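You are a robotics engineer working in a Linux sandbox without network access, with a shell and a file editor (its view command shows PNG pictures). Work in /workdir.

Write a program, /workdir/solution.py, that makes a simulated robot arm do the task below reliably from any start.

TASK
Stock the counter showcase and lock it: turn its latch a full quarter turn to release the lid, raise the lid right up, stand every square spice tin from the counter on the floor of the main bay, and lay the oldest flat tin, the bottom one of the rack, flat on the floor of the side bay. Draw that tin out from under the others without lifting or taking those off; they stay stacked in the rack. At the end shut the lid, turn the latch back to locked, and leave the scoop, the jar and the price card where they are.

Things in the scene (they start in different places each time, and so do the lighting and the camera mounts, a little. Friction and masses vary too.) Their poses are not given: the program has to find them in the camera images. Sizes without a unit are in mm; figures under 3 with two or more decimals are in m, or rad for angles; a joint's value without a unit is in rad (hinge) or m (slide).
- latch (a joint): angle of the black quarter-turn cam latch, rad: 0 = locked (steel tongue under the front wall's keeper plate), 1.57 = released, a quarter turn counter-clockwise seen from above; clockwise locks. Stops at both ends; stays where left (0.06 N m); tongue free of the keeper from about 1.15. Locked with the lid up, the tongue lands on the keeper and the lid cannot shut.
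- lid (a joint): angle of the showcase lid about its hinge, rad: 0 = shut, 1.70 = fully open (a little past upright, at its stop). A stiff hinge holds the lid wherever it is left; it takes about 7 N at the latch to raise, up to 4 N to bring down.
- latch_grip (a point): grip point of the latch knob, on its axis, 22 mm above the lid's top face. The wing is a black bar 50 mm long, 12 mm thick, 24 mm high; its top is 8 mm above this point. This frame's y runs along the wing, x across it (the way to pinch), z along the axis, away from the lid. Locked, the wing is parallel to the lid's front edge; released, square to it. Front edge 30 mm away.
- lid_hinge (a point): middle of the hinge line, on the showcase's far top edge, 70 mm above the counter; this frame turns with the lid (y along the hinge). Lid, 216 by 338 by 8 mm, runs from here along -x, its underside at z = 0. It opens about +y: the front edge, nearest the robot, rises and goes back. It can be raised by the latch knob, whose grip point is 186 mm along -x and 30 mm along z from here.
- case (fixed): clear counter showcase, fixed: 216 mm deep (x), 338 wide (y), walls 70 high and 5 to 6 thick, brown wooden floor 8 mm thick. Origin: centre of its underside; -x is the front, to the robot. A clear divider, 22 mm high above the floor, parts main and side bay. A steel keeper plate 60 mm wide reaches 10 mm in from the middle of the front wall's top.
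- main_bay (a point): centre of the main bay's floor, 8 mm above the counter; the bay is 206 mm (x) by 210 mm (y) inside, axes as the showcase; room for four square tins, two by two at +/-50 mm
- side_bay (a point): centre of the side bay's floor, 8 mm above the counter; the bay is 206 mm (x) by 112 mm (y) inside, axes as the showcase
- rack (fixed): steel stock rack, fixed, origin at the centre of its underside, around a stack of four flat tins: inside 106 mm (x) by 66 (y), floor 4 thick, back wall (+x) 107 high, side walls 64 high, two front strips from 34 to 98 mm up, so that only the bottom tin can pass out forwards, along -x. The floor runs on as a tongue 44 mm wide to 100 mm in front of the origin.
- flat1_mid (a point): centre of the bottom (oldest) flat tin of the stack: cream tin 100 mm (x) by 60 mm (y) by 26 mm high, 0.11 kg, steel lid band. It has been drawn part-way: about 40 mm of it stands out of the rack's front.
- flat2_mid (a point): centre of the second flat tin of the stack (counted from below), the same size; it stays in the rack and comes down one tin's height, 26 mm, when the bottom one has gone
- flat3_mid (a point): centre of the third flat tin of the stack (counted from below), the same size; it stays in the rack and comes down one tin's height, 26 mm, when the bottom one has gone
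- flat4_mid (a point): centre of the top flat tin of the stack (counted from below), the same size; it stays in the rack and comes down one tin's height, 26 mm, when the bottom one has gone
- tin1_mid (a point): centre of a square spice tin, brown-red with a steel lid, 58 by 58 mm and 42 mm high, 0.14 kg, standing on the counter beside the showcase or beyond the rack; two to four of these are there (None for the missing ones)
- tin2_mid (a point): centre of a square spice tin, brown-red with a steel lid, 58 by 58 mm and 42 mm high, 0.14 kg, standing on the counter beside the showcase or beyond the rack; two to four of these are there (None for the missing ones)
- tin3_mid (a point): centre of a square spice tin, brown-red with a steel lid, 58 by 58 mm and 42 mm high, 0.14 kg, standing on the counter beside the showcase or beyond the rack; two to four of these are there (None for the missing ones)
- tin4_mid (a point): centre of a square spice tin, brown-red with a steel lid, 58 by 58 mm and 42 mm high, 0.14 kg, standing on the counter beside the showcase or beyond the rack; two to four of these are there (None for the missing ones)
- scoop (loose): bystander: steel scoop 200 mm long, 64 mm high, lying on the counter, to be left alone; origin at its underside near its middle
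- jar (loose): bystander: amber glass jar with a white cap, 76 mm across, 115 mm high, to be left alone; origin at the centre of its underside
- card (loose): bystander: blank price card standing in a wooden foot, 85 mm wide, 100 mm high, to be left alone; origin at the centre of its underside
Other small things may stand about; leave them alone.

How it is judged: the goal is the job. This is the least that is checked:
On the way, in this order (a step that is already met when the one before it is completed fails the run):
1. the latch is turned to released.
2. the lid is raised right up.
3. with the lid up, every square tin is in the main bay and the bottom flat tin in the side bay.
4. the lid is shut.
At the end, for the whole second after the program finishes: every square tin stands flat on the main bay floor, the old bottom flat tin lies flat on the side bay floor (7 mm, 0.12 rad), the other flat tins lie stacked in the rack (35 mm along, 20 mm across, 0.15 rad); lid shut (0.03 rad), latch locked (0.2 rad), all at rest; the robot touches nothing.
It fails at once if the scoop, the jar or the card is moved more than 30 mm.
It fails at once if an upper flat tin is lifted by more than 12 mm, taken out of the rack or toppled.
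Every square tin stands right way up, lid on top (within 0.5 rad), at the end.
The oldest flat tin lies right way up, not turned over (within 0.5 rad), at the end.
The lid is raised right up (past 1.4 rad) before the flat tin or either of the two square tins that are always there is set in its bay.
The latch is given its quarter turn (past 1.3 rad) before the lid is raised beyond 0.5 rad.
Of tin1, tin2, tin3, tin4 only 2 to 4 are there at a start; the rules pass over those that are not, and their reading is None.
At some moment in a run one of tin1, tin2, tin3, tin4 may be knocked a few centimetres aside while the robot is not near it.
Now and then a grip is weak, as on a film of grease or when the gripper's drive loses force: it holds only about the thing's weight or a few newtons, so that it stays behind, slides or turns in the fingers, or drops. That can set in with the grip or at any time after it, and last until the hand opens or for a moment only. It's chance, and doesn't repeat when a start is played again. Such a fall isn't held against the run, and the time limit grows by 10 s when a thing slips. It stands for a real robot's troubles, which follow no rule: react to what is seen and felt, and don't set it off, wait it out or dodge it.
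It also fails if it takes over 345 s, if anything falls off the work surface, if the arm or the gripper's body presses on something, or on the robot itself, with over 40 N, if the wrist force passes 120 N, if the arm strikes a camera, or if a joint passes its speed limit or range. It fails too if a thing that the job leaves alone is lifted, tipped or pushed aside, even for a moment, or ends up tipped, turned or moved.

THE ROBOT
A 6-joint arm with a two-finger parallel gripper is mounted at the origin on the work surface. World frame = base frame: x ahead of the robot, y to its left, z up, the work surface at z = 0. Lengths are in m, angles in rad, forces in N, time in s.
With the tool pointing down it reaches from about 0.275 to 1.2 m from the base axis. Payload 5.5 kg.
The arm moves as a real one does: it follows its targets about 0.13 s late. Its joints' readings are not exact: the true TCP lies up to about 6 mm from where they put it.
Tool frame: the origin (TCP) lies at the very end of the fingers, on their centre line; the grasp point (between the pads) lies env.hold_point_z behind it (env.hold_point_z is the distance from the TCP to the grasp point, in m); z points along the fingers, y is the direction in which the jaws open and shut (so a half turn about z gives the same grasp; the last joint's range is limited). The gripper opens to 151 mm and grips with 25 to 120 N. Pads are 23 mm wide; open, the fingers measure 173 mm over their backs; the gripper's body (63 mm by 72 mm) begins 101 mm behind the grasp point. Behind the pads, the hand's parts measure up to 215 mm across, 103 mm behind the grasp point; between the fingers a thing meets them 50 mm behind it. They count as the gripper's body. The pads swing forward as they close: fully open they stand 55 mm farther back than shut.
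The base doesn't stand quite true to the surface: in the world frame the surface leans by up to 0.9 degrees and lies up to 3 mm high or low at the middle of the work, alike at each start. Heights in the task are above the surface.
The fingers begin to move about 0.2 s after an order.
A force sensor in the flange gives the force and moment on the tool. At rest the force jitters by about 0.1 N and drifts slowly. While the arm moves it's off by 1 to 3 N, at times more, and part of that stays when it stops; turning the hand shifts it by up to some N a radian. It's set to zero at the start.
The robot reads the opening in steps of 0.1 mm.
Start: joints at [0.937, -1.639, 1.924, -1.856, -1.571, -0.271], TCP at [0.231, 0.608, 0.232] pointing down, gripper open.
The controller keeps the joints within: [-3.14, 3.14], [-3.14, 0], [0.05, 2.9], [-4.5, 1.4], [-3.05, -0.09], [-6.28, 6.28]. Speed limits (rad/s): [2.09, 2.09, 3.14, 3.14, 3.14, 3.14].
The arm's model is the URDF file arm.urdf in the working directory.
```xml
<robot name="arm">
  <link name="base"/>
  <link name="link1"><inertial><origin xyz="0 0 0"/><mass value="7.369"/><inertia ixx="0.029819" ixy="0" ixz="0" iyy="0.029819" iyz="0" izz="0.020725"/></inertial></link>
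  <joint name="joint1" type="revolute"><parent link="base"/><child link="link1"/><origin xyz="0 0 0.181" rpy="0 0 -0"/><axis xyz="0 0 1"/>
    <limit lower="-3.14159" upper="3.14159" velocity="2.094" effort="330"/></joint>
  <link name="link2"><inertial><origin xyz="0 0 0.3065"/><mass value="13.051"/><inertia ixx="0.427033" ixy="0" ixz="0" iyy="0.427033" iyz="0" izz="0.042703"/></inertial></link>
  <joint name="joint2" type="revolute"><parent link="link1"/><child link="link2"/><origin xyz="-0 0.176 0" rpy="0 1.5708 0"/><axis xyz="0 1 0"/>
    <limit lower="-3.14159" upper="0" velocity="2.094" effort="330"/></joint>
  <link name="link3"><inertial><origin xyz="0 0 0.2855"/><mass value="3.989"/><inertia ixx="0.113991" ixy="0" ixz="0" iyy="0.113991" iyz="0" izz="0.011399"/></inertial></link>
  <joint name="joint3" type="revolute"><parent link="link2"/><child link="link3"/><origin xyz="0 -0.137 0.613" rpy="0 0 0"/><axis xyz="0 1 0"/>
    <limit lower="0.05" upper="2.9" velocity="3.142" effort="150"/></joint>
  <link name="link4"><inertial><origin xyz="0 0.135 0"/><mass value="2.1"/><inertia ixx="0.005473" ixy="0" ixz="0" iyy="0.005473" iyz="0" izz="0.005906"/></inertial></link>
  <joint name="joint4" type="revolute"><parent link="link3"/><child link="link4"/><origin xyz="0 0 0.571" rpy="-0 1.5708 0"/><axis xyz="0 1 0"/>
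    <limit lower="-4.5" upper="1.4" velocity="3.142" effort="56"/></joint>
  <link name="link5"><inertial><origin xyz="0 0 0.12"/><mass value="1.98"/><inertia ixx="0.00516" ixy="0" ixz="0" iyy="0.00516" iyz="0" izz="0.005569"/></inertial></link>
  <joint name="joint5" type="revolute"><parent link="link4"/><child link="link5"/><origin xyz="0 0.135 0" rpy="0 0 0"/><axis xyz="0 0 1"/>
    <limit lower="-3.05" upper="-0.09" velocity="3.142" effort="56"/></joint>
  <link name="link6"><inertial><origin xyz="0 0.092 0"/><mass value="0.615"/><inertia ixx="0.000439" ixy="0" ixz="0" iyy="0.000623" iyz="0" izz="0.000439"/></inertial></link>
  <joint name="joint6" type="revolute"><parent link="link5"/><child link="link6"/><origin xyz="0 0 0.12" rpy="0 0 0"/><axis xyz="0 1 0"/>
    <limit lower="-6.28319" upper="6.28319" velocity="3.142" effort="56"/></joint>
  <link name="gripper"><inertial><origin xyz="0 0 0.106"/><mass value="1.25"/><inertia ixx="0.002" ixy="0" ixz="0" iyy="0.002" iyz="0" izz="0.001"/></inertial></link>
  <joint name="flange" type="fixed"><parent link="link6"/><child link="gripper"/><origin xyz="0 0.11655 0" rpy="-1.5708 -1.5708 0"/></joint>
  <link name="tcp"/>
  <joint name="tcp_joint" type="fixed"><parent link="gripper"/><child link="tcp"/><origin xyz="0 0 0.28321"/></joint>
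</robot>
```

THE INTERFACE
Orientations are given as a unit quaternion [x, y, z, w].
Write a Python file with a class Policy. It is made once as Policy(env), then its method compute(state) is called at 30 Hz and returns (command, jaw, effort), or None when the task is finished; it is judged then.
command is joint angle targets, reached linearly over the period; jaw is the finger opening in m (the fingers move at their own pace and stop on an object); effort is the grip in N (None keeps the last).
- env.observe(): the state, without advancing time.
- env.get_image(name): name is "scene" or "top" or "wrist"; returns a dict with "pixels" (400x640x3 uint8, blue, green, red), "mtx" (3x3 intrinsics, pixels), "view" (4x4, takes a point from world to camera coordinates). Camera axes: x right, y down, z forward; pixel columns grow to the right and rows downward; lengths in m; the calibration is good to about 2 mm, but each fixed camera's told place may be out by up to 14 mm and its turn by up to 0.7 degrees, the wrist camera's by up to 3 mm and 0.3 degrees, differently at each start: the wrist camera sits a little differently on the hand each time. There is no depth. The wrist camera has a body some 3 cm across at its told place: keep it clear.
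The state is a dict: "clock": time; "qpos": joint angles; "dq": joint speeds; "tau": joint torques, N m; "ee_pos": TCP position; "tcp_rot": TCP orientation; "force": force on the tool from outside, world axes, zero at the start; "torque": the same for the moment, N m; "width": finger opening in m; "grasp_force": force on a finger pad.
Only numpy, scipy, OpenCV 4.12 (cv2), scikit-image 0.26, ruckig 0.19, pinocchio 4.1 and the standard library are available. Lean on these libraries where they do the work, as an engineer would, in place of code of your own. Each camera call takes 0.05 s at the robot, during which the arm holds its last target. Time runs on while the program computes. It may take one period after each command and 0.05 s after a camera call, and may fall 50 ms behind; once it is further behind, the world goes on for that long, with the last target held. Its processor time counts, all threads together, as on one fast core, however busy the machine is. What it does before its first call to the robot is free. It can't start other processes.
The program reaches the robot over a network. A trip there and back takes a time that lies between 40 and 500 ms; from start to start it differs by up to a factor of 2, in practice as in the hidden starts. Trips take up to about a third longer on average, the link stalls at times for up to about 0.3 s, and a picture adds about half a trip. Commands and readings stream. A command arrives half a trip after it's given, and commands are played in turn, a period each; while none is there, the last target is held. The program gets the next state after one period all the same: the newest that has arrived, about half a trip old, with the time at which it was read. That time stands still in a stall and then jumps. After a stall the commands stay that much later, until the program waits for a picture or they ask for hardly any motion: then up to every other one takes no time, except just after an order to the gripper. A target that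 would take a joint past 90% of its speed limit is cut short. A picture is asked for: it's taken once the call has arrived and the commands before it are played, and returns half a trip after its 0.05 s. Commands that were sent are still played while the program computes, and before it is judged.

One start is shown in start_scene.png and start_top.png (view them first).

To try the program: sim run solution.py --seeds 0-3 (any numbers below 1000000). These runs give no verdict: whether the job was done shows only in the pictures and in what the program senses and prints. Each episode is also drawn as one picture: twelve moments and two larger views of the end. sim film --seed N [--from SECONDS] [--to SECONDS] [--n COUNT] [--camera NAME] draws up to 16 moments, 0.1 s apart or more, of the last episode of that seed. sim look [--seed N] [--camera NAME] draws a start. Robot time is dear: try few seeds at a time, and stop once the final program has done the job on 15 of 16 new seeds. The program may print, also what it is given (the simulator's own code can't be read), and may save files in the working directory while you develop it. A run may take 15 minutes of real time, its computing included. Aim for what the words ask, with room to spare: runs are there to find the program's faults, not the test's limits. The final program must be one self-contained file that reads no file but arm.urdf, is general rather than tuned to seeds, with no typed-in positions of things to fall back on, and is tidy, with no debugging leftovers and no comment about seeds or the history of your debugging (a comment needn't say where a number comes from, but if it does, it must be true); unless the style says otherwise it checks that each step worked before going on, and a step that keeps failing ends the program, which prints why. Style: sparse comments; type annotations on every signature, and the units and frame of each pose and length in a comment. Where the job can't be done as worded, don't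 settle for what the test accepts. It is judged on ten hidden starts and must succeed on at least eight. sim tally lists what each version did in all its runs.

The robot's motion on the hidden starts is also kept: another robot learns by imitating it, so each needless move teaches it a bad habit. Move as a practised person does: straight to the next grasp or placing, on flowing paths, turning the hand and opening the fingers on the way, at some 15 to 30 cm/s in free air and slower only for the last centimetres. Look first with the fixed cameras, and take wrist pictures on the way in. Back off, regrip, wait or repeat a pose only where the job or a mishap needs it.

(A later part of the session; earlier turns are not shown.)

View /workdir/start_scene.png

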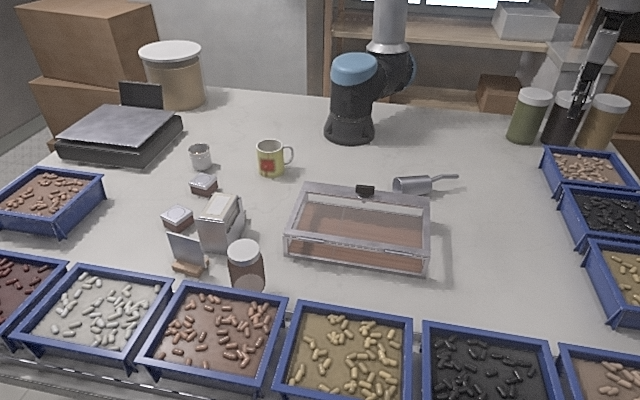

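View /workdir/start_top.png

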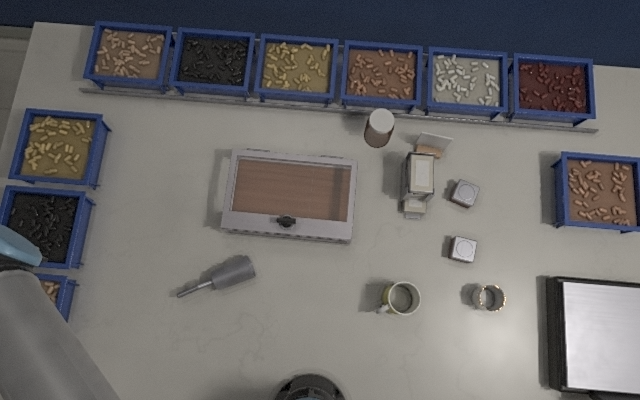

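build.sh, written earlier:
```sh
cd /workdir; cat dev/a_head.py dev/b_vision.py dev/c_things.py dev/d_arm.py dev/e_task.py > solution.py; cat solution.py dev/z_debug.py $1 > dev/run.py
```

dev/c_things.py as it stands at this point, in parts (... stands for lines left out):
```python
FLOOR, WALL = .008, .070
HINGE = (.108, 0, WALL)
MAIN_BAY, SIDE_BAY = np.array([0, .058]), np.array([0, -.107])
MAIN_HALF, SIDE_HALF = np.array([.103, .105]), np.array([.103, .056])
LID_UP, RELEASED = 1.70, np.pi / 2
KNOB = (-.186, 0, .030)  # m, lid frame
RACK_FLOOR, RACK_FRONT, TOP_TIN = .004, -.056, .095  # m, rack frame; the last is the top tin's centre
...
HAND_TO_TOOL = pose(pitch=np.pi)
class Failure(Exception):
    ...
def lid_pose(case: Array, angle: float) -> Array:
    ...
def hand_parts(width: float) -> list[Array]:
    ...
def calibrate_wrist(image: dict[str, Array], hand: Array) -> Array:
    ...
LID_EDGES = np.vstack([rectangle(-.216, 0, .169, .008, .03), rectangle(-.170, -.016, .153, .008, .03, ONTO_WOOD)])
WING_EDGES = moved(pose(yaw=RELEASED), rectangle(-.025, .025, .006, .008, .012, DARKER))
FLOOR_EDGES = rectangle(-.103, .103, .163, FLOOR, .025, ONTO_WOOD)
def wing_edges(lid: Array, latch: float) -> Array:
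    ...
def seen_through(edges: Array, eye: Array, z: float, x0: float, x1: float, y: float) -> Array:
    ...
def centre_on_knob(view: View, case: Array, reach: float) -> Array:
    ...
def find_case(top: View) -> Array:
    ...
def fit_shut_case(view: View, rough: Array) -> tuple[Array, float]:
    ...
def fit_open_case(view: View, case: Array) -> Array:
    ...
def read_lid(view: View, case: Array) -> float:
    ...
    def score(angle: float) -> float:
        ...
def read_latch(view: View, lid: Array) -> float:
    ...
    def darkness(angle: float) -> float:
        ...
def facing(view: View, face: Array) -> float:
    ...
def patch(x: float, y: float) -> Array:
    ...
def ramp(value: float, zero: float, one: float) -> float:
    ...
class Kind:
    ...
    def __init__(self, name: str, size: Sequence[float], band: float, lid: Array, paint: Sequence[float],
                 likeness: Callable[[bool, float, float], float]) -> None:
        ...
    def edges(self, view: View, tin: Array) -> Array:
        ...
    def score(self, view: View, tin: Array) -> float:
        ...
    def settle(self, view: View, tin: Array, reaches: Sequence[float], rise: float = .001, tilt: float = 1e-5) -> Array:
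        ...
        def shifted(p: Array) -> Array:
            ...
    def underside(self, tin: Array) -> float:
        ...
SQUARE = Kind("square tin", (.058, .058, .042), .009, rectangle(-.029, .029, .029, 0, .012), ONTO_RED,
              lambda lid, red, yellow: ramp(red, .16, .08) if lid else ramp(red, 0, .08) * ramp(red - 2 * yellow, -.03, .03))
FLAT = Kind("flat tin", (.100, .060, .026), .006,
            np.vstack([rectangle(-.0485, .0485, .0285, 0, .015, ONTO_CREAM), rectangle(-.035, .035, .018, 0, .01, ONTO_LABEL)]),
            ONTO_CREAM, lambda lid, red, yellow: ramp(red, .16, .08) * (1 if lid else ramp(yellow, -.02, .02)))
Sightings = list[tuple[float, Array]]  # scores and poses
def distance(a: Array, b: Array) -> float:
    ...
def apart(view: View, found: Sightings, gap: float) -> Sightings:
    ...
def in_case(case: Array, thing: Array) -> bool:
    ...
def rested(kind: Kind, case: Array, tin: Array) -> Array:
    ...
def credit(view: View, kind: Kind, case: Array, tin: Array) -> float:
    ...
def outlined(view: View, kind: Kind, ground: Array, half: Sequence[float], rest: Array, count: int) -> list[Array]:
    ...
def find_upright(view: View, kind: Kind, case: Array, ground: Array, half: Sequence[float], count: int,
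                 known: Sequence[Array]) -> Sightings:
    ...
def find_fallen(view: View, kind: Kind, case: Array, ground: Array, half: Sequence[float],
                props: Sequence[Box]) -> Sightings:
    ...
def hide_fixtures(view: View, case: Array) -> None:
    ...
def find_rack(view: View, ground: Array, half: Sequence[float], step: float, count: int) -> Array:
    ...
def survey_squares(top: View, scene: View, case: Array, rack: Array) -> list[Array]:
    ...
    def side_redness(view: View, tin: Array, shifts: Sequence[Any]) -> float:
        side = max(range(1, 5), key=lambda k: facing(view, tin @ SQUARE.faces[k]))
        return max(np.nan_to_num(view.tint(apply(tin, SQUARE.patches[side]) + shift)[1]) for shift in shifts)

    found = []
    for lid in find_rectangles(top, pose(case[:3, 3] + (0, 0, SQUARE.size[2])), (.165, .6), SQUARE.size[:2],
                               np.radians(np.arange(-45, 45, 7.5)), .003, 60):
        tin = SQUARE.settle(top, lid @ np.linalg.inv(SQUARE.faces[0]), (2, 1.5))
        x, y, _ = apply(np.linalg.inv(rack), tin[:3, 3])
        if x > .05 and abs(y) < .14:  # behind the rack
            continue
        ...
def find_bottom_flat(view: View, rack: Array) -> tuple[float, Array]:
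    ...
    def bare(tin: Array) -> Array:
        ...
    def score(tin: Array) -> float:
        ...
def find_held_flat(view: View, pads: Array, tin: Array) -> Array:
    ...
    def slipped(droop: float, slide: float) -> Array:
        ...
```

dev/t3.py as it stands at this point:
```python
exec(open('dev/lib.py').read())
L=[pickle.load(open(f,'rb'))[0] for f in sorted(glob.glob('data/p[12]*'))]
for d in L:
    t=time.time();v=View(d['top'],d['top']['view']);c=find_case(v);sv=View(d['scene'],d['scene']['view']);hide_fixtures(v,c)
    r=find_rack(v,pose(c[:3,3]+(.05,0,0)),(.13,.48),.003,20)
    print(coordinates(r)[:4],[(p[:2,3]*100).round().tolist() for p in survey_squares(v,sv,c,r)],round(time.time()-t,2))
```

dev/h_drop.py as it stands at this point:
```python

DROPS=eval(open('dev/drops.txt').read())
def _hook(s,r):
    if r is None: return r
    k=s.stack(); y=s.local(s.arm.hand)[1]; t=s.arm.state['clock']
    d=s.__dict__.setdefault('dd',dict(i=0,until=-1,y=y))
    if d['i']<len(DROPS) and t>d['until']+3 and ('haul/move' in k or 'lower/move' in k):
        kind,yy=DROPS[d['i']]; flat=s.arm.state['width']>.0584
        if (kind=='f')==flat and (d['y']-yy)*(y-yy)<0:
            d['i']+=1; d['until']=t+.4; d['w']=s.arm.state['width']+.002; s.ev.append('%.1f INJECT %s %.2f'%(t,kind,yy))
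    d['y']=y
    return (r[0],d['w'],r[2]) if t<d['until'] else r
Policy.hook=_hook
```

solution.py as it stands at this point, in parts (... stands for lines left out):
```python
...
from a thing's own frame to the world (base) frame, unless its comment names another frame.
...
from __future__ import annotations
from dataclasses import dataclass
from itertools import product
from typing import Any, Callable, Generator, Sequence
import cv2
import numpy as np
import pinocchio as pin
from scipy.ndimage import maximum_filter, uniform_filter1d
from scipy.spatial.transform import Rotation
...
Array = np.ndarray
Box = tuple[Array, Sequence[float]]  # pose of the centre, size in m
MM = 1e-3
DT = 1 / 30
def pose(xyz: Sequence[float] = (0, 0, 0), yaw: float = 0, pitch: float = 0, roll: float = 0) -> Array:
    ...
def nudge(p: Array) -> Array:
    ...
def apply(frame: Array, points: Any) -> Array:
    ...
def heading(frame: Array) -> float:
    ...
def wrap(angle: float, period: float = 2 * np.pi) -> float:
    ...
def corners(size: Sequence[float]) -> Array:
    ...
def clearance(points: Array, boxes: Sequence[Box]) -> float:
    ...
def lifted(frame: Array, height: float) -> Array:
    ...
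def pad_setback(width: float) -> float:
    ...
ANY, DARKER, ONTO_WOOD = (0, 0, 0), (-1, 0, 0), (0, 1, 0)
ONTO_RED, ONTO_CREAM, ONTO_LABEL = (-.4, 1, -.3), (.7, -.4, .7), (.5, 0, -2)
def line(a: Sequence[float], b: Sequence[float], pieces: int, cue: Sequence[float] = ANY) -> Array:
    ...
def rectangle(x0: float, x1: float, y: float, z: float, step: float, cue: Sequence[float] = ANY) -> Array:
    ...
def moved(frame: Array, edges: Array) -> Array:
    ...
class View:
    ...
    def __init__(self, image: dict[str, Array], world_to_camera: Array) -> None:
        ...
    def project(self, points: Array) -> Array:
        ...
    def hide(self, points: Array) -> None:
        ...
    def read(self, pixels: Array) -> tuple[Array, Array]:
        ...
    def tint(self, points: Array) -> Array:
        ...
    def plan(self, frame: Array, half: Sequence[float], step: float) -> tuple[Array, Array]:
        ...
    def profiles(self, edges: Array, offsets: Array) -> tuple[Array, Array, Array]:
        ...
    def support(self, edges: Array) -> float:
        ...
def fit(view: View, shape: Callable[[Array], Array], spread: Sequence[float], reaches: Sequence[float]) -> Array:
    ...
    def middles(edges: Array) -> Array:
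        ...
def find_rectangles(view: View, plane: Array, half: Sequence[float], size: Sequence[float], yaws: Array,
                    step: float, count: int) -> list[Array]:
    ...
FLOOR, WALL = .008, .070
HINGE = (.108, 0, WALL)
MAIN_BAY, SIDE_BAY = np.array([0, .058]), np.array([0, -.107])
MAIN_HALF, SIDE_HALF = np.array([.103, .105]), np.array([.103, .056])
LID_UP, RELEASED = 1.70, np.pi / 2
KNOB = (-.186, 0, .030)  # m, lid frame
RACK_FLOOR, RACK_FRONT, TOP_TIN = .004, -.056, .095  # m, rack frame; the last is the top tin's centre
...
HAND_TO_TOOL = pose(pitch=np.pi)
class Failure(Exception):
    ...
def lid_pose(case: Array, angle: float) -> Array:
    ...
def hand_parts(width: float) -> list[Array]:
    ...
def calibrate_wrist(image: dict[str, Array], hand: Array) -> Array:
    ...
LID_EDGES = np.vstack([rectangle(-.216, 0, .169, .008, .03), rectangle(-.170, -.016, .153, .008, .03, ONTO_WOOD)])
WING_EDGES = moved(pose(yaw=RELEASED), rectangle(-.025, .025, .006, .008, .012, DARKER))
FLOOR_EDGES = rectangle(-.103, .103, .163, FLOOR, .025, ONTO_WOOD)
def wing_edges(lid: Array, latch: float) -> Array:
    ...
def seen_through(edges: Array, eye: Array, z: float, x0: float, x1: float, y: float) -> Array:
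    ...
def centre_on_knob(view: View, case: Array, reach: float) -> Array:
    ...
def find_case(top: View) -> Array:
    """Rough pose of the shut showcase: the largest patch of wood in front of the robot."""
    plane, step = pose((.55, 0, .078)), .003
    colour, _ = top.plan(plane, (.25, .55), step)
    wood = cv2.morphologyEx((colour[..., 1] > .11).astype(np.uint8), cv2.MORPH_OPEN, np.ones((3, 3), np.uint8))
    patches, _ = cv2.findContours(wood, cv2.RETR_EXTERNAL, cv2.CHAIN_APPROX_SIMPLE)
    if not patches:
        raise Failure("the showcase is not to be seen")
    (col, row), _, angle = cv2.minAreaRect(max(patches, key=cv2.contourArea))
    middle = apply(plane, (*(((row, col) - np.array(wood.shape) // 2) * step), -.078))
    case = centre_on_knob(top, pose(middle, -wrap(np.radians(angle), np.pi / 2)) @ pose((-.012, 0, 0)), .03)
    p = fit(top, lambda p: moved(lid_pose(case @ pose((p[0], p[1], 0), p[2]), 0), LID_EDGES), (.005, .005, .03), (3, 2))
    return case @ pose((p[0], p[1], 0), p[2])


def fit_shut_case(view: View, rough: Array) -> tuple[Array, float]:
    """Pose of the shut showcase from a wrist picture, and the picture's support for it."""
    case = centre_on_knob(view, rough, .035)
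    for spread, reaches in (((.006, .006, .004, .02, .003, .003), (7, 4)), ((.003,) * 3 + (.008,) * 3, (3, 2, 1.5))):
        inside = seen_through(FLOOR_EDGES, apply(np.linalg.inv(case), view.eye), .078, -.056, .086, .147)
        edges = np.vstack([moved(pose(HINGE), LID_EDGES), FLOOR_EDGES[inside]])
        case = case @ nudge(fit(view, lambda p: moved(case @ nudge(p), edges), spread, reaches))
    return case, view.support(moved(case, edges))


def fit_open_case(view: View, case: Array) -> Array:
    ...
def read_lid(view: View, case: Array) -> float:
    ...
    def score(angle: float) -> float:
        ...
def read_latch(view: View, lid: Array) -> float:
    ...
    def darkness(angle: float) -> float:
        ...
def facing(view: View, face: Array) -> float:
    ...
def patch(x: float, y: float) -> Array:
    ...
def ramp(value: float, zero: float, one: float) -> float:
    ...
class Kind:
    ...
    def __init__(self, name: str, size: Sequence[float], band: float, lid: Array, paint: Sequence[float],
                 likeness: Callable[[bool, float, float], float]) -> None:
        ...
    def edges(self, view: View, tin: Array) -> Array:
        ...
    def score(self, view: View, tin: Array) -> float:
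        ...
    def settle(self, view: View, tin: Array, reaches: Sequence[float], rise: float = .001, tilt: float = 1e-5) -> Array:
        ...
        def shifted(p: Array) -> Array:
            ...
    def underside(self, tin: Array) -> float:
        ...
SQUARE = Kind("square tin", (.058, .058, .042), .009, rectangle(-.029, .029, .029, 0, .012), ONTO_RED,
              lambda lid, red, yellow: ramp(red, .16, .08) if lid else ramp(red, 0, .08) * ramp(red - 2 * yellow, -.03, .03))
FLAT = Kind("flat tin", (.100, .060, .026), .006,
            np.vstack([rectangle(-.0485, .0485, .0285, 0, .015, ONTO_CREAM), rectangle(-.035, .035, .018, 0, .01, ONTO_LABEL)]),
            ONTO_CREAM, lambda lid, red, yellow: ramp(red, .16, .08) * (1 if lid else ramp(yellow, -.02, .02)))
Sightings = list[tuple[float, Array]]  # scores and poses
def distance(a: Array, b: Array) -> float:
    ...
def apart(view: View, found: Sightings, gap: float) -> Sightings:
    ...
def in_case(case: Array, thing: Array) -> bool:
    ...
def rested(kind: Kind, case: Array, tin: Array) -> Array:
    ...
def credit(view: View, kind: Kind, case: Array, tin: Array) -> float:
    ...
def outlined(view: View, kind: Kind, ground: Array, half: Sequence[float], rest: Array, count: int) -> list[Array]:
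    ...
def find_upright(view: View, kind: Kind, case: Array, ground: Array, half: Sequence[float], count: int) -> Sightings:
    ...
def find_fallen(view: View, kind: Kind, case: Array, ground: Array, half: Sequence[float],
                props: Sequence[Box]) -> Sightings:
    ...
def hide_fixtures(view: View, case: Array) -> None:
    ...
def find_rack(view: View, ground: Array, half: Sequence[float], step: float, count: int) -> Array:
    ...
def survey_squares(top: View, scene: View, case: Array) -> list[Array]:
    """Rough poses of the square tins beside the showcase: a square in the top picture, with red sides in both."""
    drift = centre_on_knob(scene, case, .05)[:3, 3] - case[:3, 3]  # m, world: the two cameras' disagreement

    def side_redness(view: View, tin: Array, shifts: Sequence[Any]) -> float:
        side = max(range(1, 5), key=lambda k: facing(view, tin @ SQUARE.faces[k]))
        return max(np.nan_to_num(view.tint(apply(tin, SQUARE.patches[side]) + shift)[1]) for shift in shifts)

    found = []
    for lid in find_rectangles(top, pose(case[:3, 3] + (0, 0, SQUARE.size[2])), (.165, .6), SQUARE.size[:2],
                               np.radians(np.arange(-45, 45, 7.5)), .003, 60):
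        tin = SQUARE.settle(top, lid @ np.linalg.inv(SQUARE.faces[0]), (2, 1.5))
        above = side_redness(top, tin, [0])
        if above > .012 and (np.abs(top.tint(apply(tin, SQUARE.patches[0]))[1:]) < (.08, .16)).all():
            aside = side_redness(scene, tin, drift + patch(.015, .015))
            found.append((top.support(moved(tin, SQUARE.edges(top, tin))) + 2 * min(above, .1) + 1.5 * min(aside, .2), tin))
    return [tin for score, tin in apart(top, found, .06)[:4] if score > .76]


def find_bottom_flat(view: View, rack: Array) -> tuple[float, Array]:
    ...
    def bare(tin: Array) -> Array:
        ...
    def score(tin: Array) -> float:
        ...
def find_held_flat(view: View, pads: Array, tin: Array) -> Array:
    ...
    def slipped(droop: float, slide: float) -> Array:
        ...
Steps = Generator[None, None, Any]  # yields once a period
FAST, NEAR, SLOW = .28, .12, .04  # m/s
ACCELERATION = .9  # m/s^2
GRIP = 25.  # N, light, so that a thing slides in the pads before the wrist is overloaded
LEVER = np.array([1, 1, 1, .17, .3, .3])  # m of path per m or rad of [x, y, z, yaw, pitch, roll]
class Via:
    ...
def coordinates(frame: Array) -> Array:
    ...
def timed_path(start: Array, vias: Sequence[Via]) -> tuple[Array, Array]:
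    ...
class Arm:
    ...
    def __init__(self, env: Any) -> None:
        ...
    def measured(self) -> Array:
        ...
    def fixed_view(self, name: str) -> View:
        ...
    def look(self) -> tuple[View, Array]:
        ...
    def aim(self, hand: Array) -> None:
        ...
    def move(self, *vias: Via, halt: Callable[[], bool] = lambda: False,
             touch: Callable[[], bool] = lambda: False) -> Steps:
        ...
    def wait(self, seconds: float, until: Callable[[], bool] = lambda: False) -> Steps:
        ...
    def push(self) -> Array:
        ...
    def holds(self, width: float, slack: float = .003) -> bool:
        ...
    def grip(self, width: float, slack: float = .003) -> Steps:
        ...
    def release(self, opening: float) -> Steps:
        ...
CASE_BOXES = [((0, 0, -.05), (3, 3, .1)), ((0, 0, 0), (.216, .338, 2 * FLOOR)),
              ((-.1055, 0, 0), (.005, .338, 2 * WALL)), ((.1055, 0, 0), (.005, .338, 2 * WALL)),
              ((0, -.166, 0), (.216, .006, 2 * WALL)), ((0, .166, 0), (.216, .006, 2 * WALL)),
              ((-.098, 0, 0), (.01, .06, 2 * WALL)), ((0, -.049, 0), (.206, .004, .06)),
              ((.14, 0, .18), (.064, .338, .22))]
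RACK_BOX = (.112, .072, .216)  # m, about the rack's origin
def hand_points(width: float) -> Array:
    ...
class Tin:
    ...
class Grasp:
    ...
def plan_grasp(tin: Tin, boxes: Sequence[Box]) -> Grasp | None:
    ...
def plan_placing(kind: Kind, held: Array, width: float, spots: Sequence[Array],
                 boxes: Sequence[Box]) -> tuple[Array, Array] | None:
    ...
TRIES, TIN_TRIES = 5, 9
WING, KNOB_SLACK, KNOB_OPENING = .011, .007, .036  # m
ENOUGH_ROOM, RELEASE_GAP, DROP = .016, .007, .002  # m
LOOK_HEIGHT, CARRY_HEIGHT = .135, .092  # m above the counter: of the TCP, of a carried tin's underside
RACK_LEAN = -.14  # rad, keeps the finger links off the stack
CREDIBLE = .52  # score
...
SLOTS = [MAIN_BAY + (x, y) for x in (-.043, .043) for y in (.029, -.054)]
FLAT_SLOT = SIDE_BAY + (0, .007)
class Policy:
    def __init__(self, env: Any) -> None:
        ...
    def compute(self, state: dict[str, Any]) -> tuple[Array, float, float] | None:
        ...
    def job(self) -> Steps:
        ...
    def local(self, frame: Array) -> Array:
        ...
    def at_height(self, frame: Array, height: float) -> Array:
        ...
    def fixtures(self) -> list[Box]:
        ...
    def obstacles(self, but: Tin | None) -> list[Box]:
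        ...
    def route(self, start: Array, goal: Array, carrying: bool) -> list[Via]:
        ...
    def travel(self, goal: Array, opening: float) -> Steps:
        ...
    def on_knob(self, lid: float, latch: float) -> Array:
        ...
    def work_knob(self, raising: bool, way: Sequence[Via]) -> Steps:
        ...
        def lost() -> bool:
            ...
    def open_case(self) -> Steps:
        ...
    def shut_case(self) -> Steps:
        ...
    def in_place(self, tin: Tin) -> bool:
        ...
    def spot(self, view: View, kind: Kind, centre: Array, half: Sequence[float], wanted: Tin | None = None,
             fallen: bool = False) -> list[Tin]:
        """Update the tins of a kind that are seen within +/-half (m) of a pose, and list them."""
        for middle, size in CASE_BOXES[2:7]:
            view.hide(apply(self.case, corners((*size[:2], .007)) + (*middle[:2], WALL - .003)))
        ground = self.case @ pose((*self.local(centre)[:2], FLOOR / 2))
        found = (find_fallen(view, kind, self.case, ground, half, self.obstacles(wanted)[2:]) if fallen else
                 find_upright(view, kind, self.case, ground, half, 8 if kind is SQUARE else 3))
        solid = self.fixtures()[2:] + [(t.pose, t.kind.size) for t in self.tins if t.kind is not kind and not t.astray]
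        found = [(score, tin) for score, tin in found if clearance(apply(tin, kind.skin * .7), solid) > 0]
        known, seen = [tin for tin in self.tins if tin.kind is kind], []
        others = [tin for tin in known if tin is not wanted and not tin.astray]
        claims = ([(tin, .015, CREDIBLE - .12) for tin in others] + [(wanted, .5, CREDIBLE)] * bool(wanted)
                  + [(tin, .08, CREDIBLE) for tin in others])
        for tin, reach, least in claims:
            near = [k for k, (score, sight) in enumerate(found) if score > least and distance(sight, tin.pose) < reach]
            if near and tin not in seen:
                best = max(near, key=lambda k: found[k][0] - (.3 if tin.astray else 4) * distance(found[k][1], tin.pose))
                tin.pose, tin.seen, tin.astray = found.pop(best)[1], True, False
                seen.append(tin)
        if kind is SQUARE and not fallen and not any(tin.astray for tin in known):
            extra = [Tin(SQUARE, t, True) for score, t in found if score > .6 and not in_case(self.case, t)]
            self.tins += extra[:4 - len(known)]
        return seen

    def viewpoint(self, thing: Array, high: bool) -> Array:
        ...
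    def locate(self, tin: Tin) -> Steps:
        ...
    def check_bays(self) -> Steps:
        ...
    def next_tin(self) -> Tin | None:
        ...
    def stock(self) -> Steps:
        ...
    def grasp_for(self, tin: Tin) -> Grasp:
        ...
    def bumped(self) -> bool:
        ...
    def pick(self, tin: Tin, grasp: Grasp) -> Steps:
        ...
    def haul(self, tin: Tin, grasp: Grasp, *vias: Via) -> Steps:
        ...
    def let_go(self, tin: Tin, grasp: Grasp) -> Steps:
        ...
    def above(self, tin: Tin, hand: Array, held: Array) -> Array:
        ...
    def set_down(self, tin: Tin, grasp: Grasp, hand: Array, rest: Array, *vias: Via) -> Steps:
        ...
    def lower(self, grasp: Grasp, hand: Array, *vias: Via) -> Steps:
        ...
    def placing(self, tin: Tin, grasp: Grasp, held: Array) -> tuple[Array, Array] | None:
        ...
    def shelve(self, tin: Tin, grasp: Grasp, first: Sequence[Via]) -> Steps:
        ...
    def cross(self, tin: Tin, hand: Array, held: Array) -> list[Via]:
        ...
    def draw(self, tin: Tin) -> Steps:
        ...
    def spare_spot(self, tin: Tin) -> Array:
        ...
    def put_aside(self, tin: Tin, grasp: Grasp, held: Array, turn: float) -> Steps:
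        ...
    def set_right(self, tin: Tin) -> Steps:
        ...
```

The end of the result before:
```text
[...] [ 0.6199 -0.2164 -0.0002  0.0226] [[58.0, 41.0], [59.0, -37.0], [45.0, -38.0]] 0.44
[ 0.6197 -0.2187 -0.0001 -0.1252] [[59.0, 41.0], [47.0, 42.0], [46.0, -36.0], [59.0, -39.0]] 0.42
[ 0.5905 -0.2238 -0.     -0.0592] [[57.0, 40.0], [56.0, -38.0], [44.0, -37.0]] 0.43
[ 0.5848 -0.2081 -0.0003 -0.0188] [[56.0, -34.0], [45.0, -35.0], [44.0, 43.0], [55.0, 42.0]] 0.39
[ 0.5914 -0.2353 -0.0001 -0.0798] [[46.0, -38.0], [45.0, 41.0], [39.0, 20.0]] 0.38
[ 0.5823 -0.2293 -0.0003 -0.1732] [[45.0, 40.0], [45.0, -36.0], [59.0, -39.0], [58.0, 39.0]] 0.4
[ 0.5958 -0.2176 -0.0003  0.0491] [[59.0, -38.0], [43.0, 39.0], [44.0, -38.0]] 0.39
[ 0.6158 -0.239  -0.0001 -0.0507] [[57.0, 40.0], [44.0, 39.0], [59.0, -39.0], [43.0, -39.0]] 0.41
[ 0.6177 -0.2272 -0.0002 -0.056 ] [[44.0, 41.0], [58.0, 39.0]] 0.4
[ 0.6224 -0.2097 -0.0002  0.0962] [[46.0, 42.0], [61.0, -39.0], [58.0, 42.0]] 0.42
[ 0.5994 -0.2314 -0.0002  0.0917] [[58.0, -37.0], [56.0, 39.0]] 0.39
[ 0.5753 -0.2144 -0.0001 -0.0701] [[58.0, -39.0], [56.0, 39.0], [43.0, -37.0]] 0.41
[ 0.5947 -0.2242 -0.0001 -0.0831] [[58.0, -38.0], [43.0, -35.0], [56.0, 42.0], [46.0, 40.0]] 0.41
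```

```bash
cd /workdir; python3 - <<'E'
exec(open('dev/ed.py').read())
ed('c_things','''        if x > .05 and abs(y) < .14:  # behind the rack
''','''        if (x > .05 and abs(y) < .14) or abs(apply(np.linalg.inv(case), tin[:3, 3])[1]) < .195:
''','''    """Rough poses of the square tins beside the showcase: a square in the top picture, with red sides in both."""''',
'''    """Rough poses of the square tins: squares in the top picture that have red sides in both pictures.

    They stand to the sides, neither before nor behind the showcase, and not behind the rack.
    """''')
ed('e_task','(tin, .08, CREDIBLE)','(tin, .11, CREDIBLE)')
E
sed -i "s/TAG='p2'/TAG='p3'/" dev/p2.py; sim run dev/p2.py --seeds 100-129 | grep -c ran; cat > dev/t3.py <<'E'
exec(open('dev/lib.py').read())
L=[pickle.load(open(f,'rb'))[0] for f in sorted(glob.glob('data/p3*'))];O=[];cal=[]
for d in L:
    v=View(d['top'],d['top']['view']);c=find_case(v);sv=View(d['scene'],d['scene']['view']);hide_fixtures(v,c)
    r=find_rack(v,pose(c[:3,3]+(.05,0,0)),(.13,.48),.003,20);T=survey_squares(v,sv,c,r);v.clear[:]=1
    O.append(draw(d['top'],v,np.vstack([moved(t,SQUARE.outlines[0]) for t in T]+[moved(r@pose((0,0,TOP_TIN)),FLAT.outlines[0]),wing_edges(lid_pose(c,0),0),moved(lid_pose(c,0),LID_EDGES)]),1)[100:300,140:520])
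    H=handof(d['w151']['st']);M=d['w151']['view']@H;f=calibrate_wrist(d['w151'],H);cal.append(coordinates(f))
cal=np.array(cal)*1e3;print(cal.mean(0),cal.std(0),np.abs(cal).max(0))
sheet(O,5)
E
python3 dev/t3.py
```

View /workdir/m.png

```text
30
[-0.7372 -0.7232  1.027   1.6472  0.9344  0.5743] [1.0314 1.3827 1.1123 1.2852 0.3525 0.3218] [2.5242 3.2766 3.2235 3.606  1.5639 1.21  ]
```

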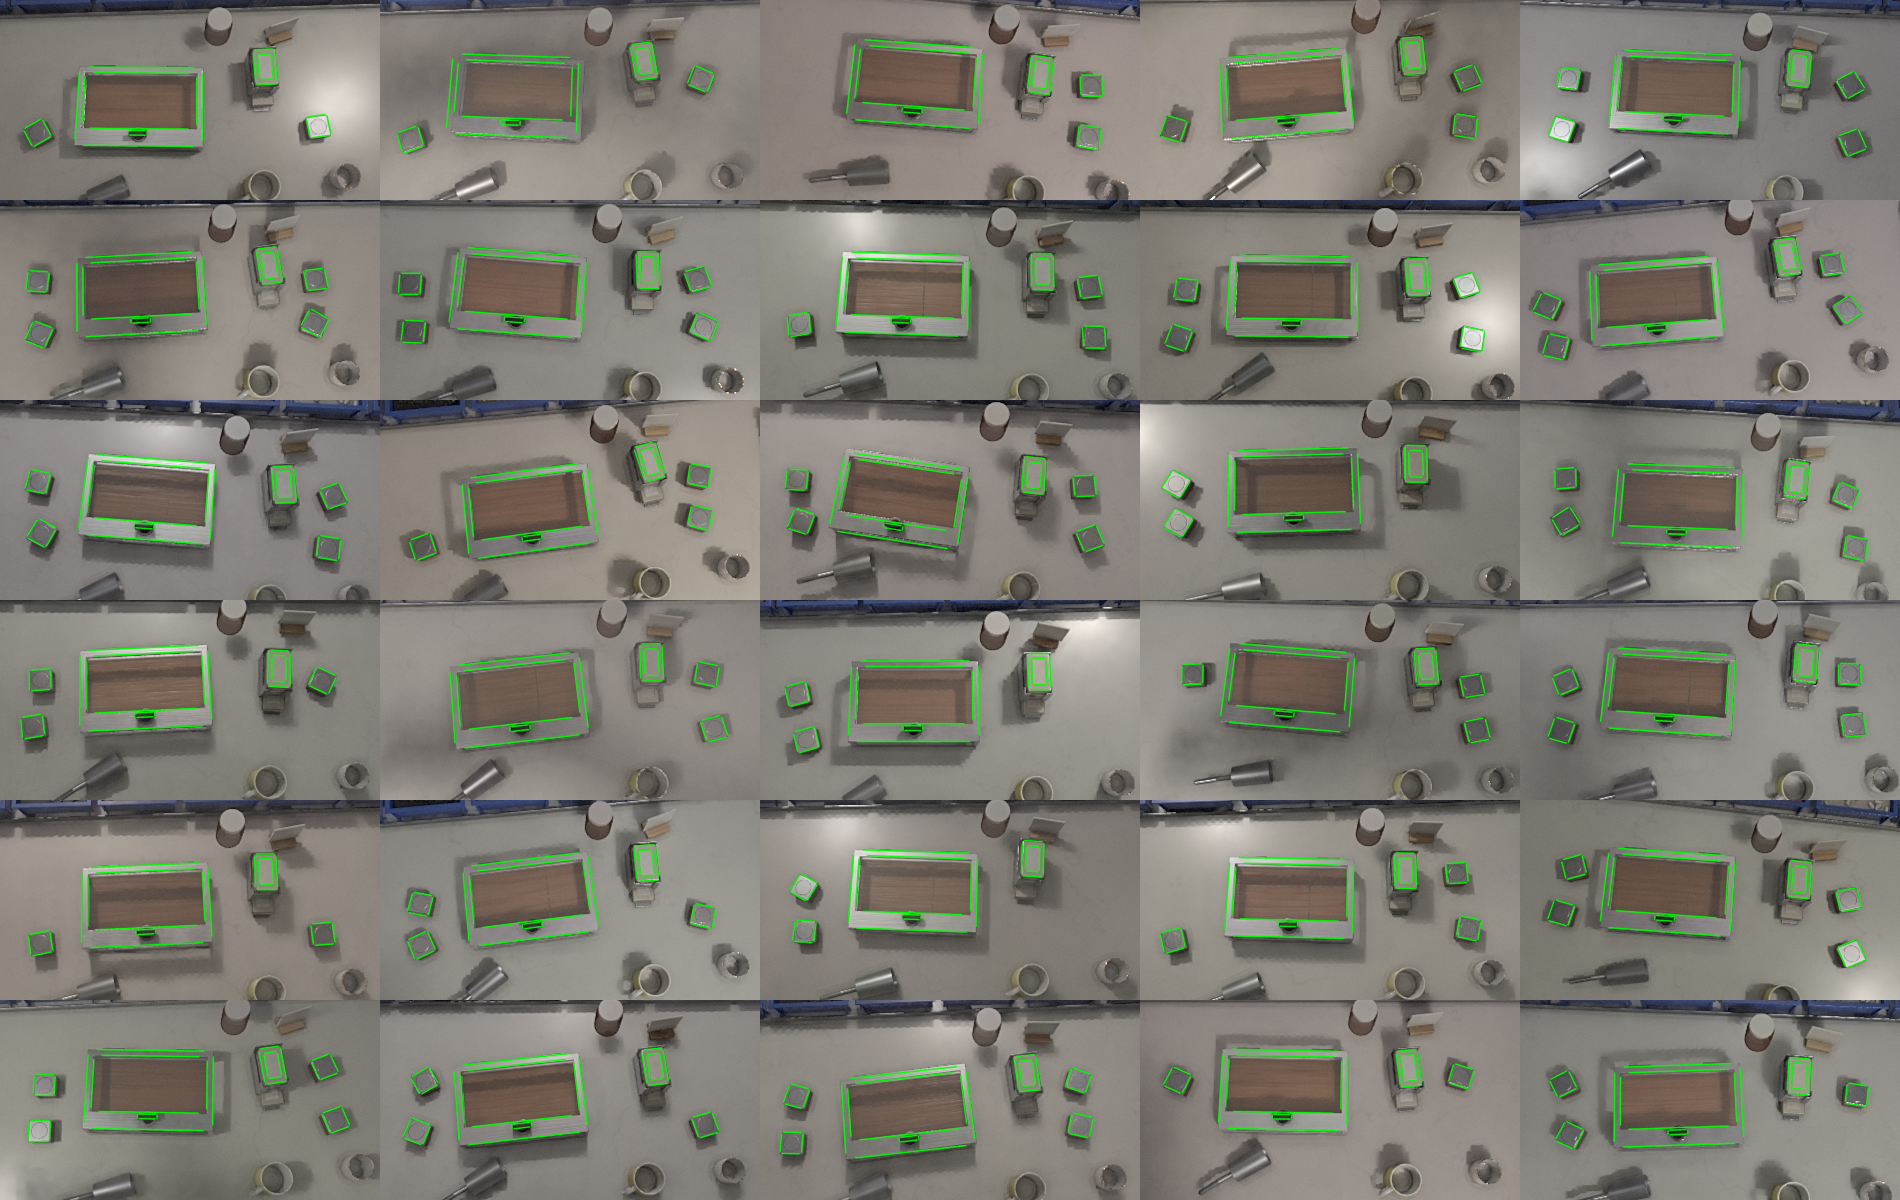

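```bash
cd /workdir; python3 - <<'E'
exec(open('dev/ed.py').read())
ed('c_things','LID_EDGES), (.005, .005, .03), (3, 2))','LID_EDGES), (.01, .01, .03), (5, 3, 2))',
'''    case = centre_on_knob(view, rough, .035)
''','''    knob = pose(np.add(HINGE, KNOB))
    centred = centre_on_knob(view, rough, .04) @ knob
    case = max((centred @ pose((x, y, 0), yaw) @ np.linalg.inv(knob)
                for x, y, yaw in product((-.002, 0, .002), (-.003, 0, .003), np.arange(-.06, .07, .015))),
               key=lambda guess: view.support(moved(lid_pose(guess, 0), LID_EDGES)))
''')
E
python3 -c "
exec(open('dev/lib.py').read());np.set_printoptions(precision=1)
for k in range(2,len(glob.glob('data/r_*'))):
    r=Run(k);v=r.view(3);c=find_case(r.view(1));t=time.time();a,s=fit_shut_case(v,c);t=time.time()-t;ref=coordinates(r.pics[4]['case'])
    b,s2=fit_shut_case(v,c@pose((.012,-.012,0),.045));print(round(s,2),(coordinates(a)-ref)*1e3,(coordinates(b)-ref)*1e3,(coordinates(c)-ref)[[0,1,3]]*1e3,round(read_latch(v,lid_pose(a,0)),2),round(t,2))"
cat > dev/h_knob.py <<'E'

CFG=eval(open('dev/knob.txt').read())
def _hook(s,r):
    if r is None: return r
    k=s.stack(); c=coordinates(s.arm.hand); t=s.arm.state['clock']; w=s.arm.state['width']; g=s.arm.state['grasp_force']
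    d=s.__dict__.setdefault('dd',dict(done=set(),until=-1))
    def fire(n,dw,dur):
        if n not in d['done'] and n in CFG: d['done'].add(n); d['until']=t+dur; d['w']=w+dw; s.ev.append('%.1f INJECT %s'%(t,n))
    if g>15:
        if 'open_case/work_knob/move' in k and -1<c[3]<-.5: fire('turn',.02,.5)
        if 'open_case/work_knob/move' in k and c[4]>.25: fire('raise',.004,.5)
        if 'shut_case/work_knob/move' in k and .3<c[4]<.5: fire('shut',.004,.5)
        if 'shut_case/work_knob/move' in k and c[3]<-.5: fire('lock',.02,.5)
        if 'draw/shelve/haul' in k and c[2]>.02: fire('droop',CFG['droop'][0],CFG['droop'][1])
    return (r[0],d['w'],r[2]) if t<d['until'] else r
Policy.hook=_hook
E
echo "dict(turn=1,shut=1,lock=1,droop=(.0004,.5),**{'raise':1})" > dev/knob.txt; sh dev/build.sh dev/h_knob.py; sim run dev/run.py --seeds 3,10 | grep -v drawn
```

```text
0.72 [-0.   0.  -0.  -0.1 -0.  -0.1] [ 0. -0. -0.  0. -0.  0.] [ -0.7 -12.2   1.7] 0.1 0.02
0.68 [-0.1  0.   0.1  0.2 -0.1  0.6] [-0.1  0.   0.1  0.2 -0.2  0.5] [-13.1  14.1   0.1] 0.0 0.03
0.61 [-0.1  0.   0.2  0.5  0.9  1. ] [-0.1  0.   0.3  0.4  1.   0.9] [-12.4  -4.7 -18.6] 0.0 0.03
0.7 [ 0.  0. -0. -0. -0. -0.] [ 0.   0.  -0.   0.1  0.1  0.1] [ 8.9 -0.5 -7.3] 0.0 0.03
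0.61 [-0.1  0.   0.2  0.4  0.8  0.9] [-0.1  0.   0.2  0.4  0.9  0.9] [-12.6  -4.7 -19. ] 0.0 0.03
0.68 [-0.1 -0.1  0.2 -0.3  0.7 -0.7] [ 0.   0.  -0.   0.1 -0.1  0.1] [ -4.7  -5.9 -11. ] 0.0 0.03
0.64 [ 0.  0. -0. -0. -0. -0.] [ 0.   0.  -0.   0.1 -0.  -0. ] [-6.4 -6.   3.7] 0.0 0.03
0.73 [ 0.  -0.  -0.  -0.2  0.1 -0.3] [ 0.  -0.1  0.   0.5 -0.   0.5] [-17.4  -3.8   0.6] 0.0 0.03
0.73 [ 0.  -0.  -0.   0.1 -0.   0. ] [-0.  0.  0.  0.  0.  0.] [-1.3 -9.9 -8.2] 0.0 0.02
0.65 [ 0.  -0.  -0.   0.2 -0.2 -0. ] [-0.   0.   0.   0.1  0.   0.1] [ 11.6   0.8 -11.6] 0.03 0.03
0.69 [-0.   0.   0.  -0.3 -0.2 -0. ] [-0.1  0.   0.1 -0.4 -0.5 -0.1] [-19.7  -5.1 -13.5] 0.0 0.02
0.68 [-0.1 -0.   0.2  0.2  0.5  0.2] [-0.   0.   0.   0.1  0.1  0.2] [-5.8 -2.2 -6.7] 0.03 0.03
0.71 [-0.   0.   0.  -0.1 -0.   0. ] [-0.   0.   0.  -0.1  0.   0. ] [-2.2  3.9 -7.2] 0.07 0.03
0.69 [ 0.  0. -0.  0. -0. -0.] [ 0.   0.   0.   0.  -0.2  0.1] [ 8.8  5.3 -6.7] 0.03 0.02
seed 3: ran (64.15 s, 0.74 s of it while the program computed)
  peaks (forces smoothed over 0.04 s; joint_speed as a share of its limit): {'wrist_N': 41.85, 'joint_speed': 0.52}
  printed:
    Done: the showcase is stocked and locked.
    data/r_1799222780.370.pkl case [ 5.235e-01  1.001e-01  3.400e-03  2.060e-02 -5.000e-04  3.400e-03] [('s', [-54.0, 32.0, 29.0], 1), ('s', [-43.0, 111.0, 28.0], 1), ('f', [0.0, -99.0, 22.0], 2)] lid 0.000 latch 0.00
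    pics 3:open_case 7:work_knob 13:work_knob 17:work_knob 20:locate 23:bay 28:locate 32:bay 36:draw 39:draw 43:shelve 47:check_bays 52:work_knob 57:work_knob 63:work_knob
    events ['5.3 INJECT turn', '5.7 weak/lost g=0.0 w=14.3', '10.8 INJECT raise', '11.2 weak/lost g=0.1 w=12.8', '22.1 weak/lost g=13.2 w=57.6', '37.5 weak/lost g=5.6 w=59.8', '41.9 INJECT droop', '42.3 weak/lost g=13.3 w=59.5', '49.8 INJECT shut', '50.1 weak/lost g=1.6 w=13.8', '55.3 INJECT lock', '55.7 weak/lost g=1.3 w=14.1']
seed 10: ran (62.66 s, 1.24 s of it while the program computed)
  peaks (forces smoothed over 0.04 s; joint_speed as a share of its limit): {'wrist_N': 36.31, 'joint_speed': 0.52}
  printed:
    Done: the showcase is stocked and locked.
    data/r_1799222759.539.pkl case [ 5.528e-01  9.880e-02  1.200e-03 -6.740e-02  2.000e-04  2.000e-04] [('s', [-40.0, 4.0, 30.0], 1), ('s', [-44.0, 86.0, 30.0], 2), ('f', [-0.0, -99.0, 22.0], 1)] lid 0.000 latch 0.00
    pics 3:open_case 7:work_knob 12:work_knob 17:work_knob 19:locate 23:locate 27:bay 31:locate 35:bay 39:draw 42:shelve 46:check_bays 51:work_knob 56:work_knob 61:work_knob
    events ['5.3 INJECT turn', '5.7 weak/lost g=0.0 w=25.0', '10.5 INJECT raise', '10.8 weak/lost g=4.3 w=12.8', '21.2 weak/lost g=6.3 w=57.9', '41.5 INJECT droop', '41.9 weak/lost g=13.2 w=59.5', '49.2 INJECT shut', '49.5 weak/lost g=5.1 w=13.4', '54.2 INJECT lock', '54.5 weak/lost g=2.8 w=12.9']
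2 run
```

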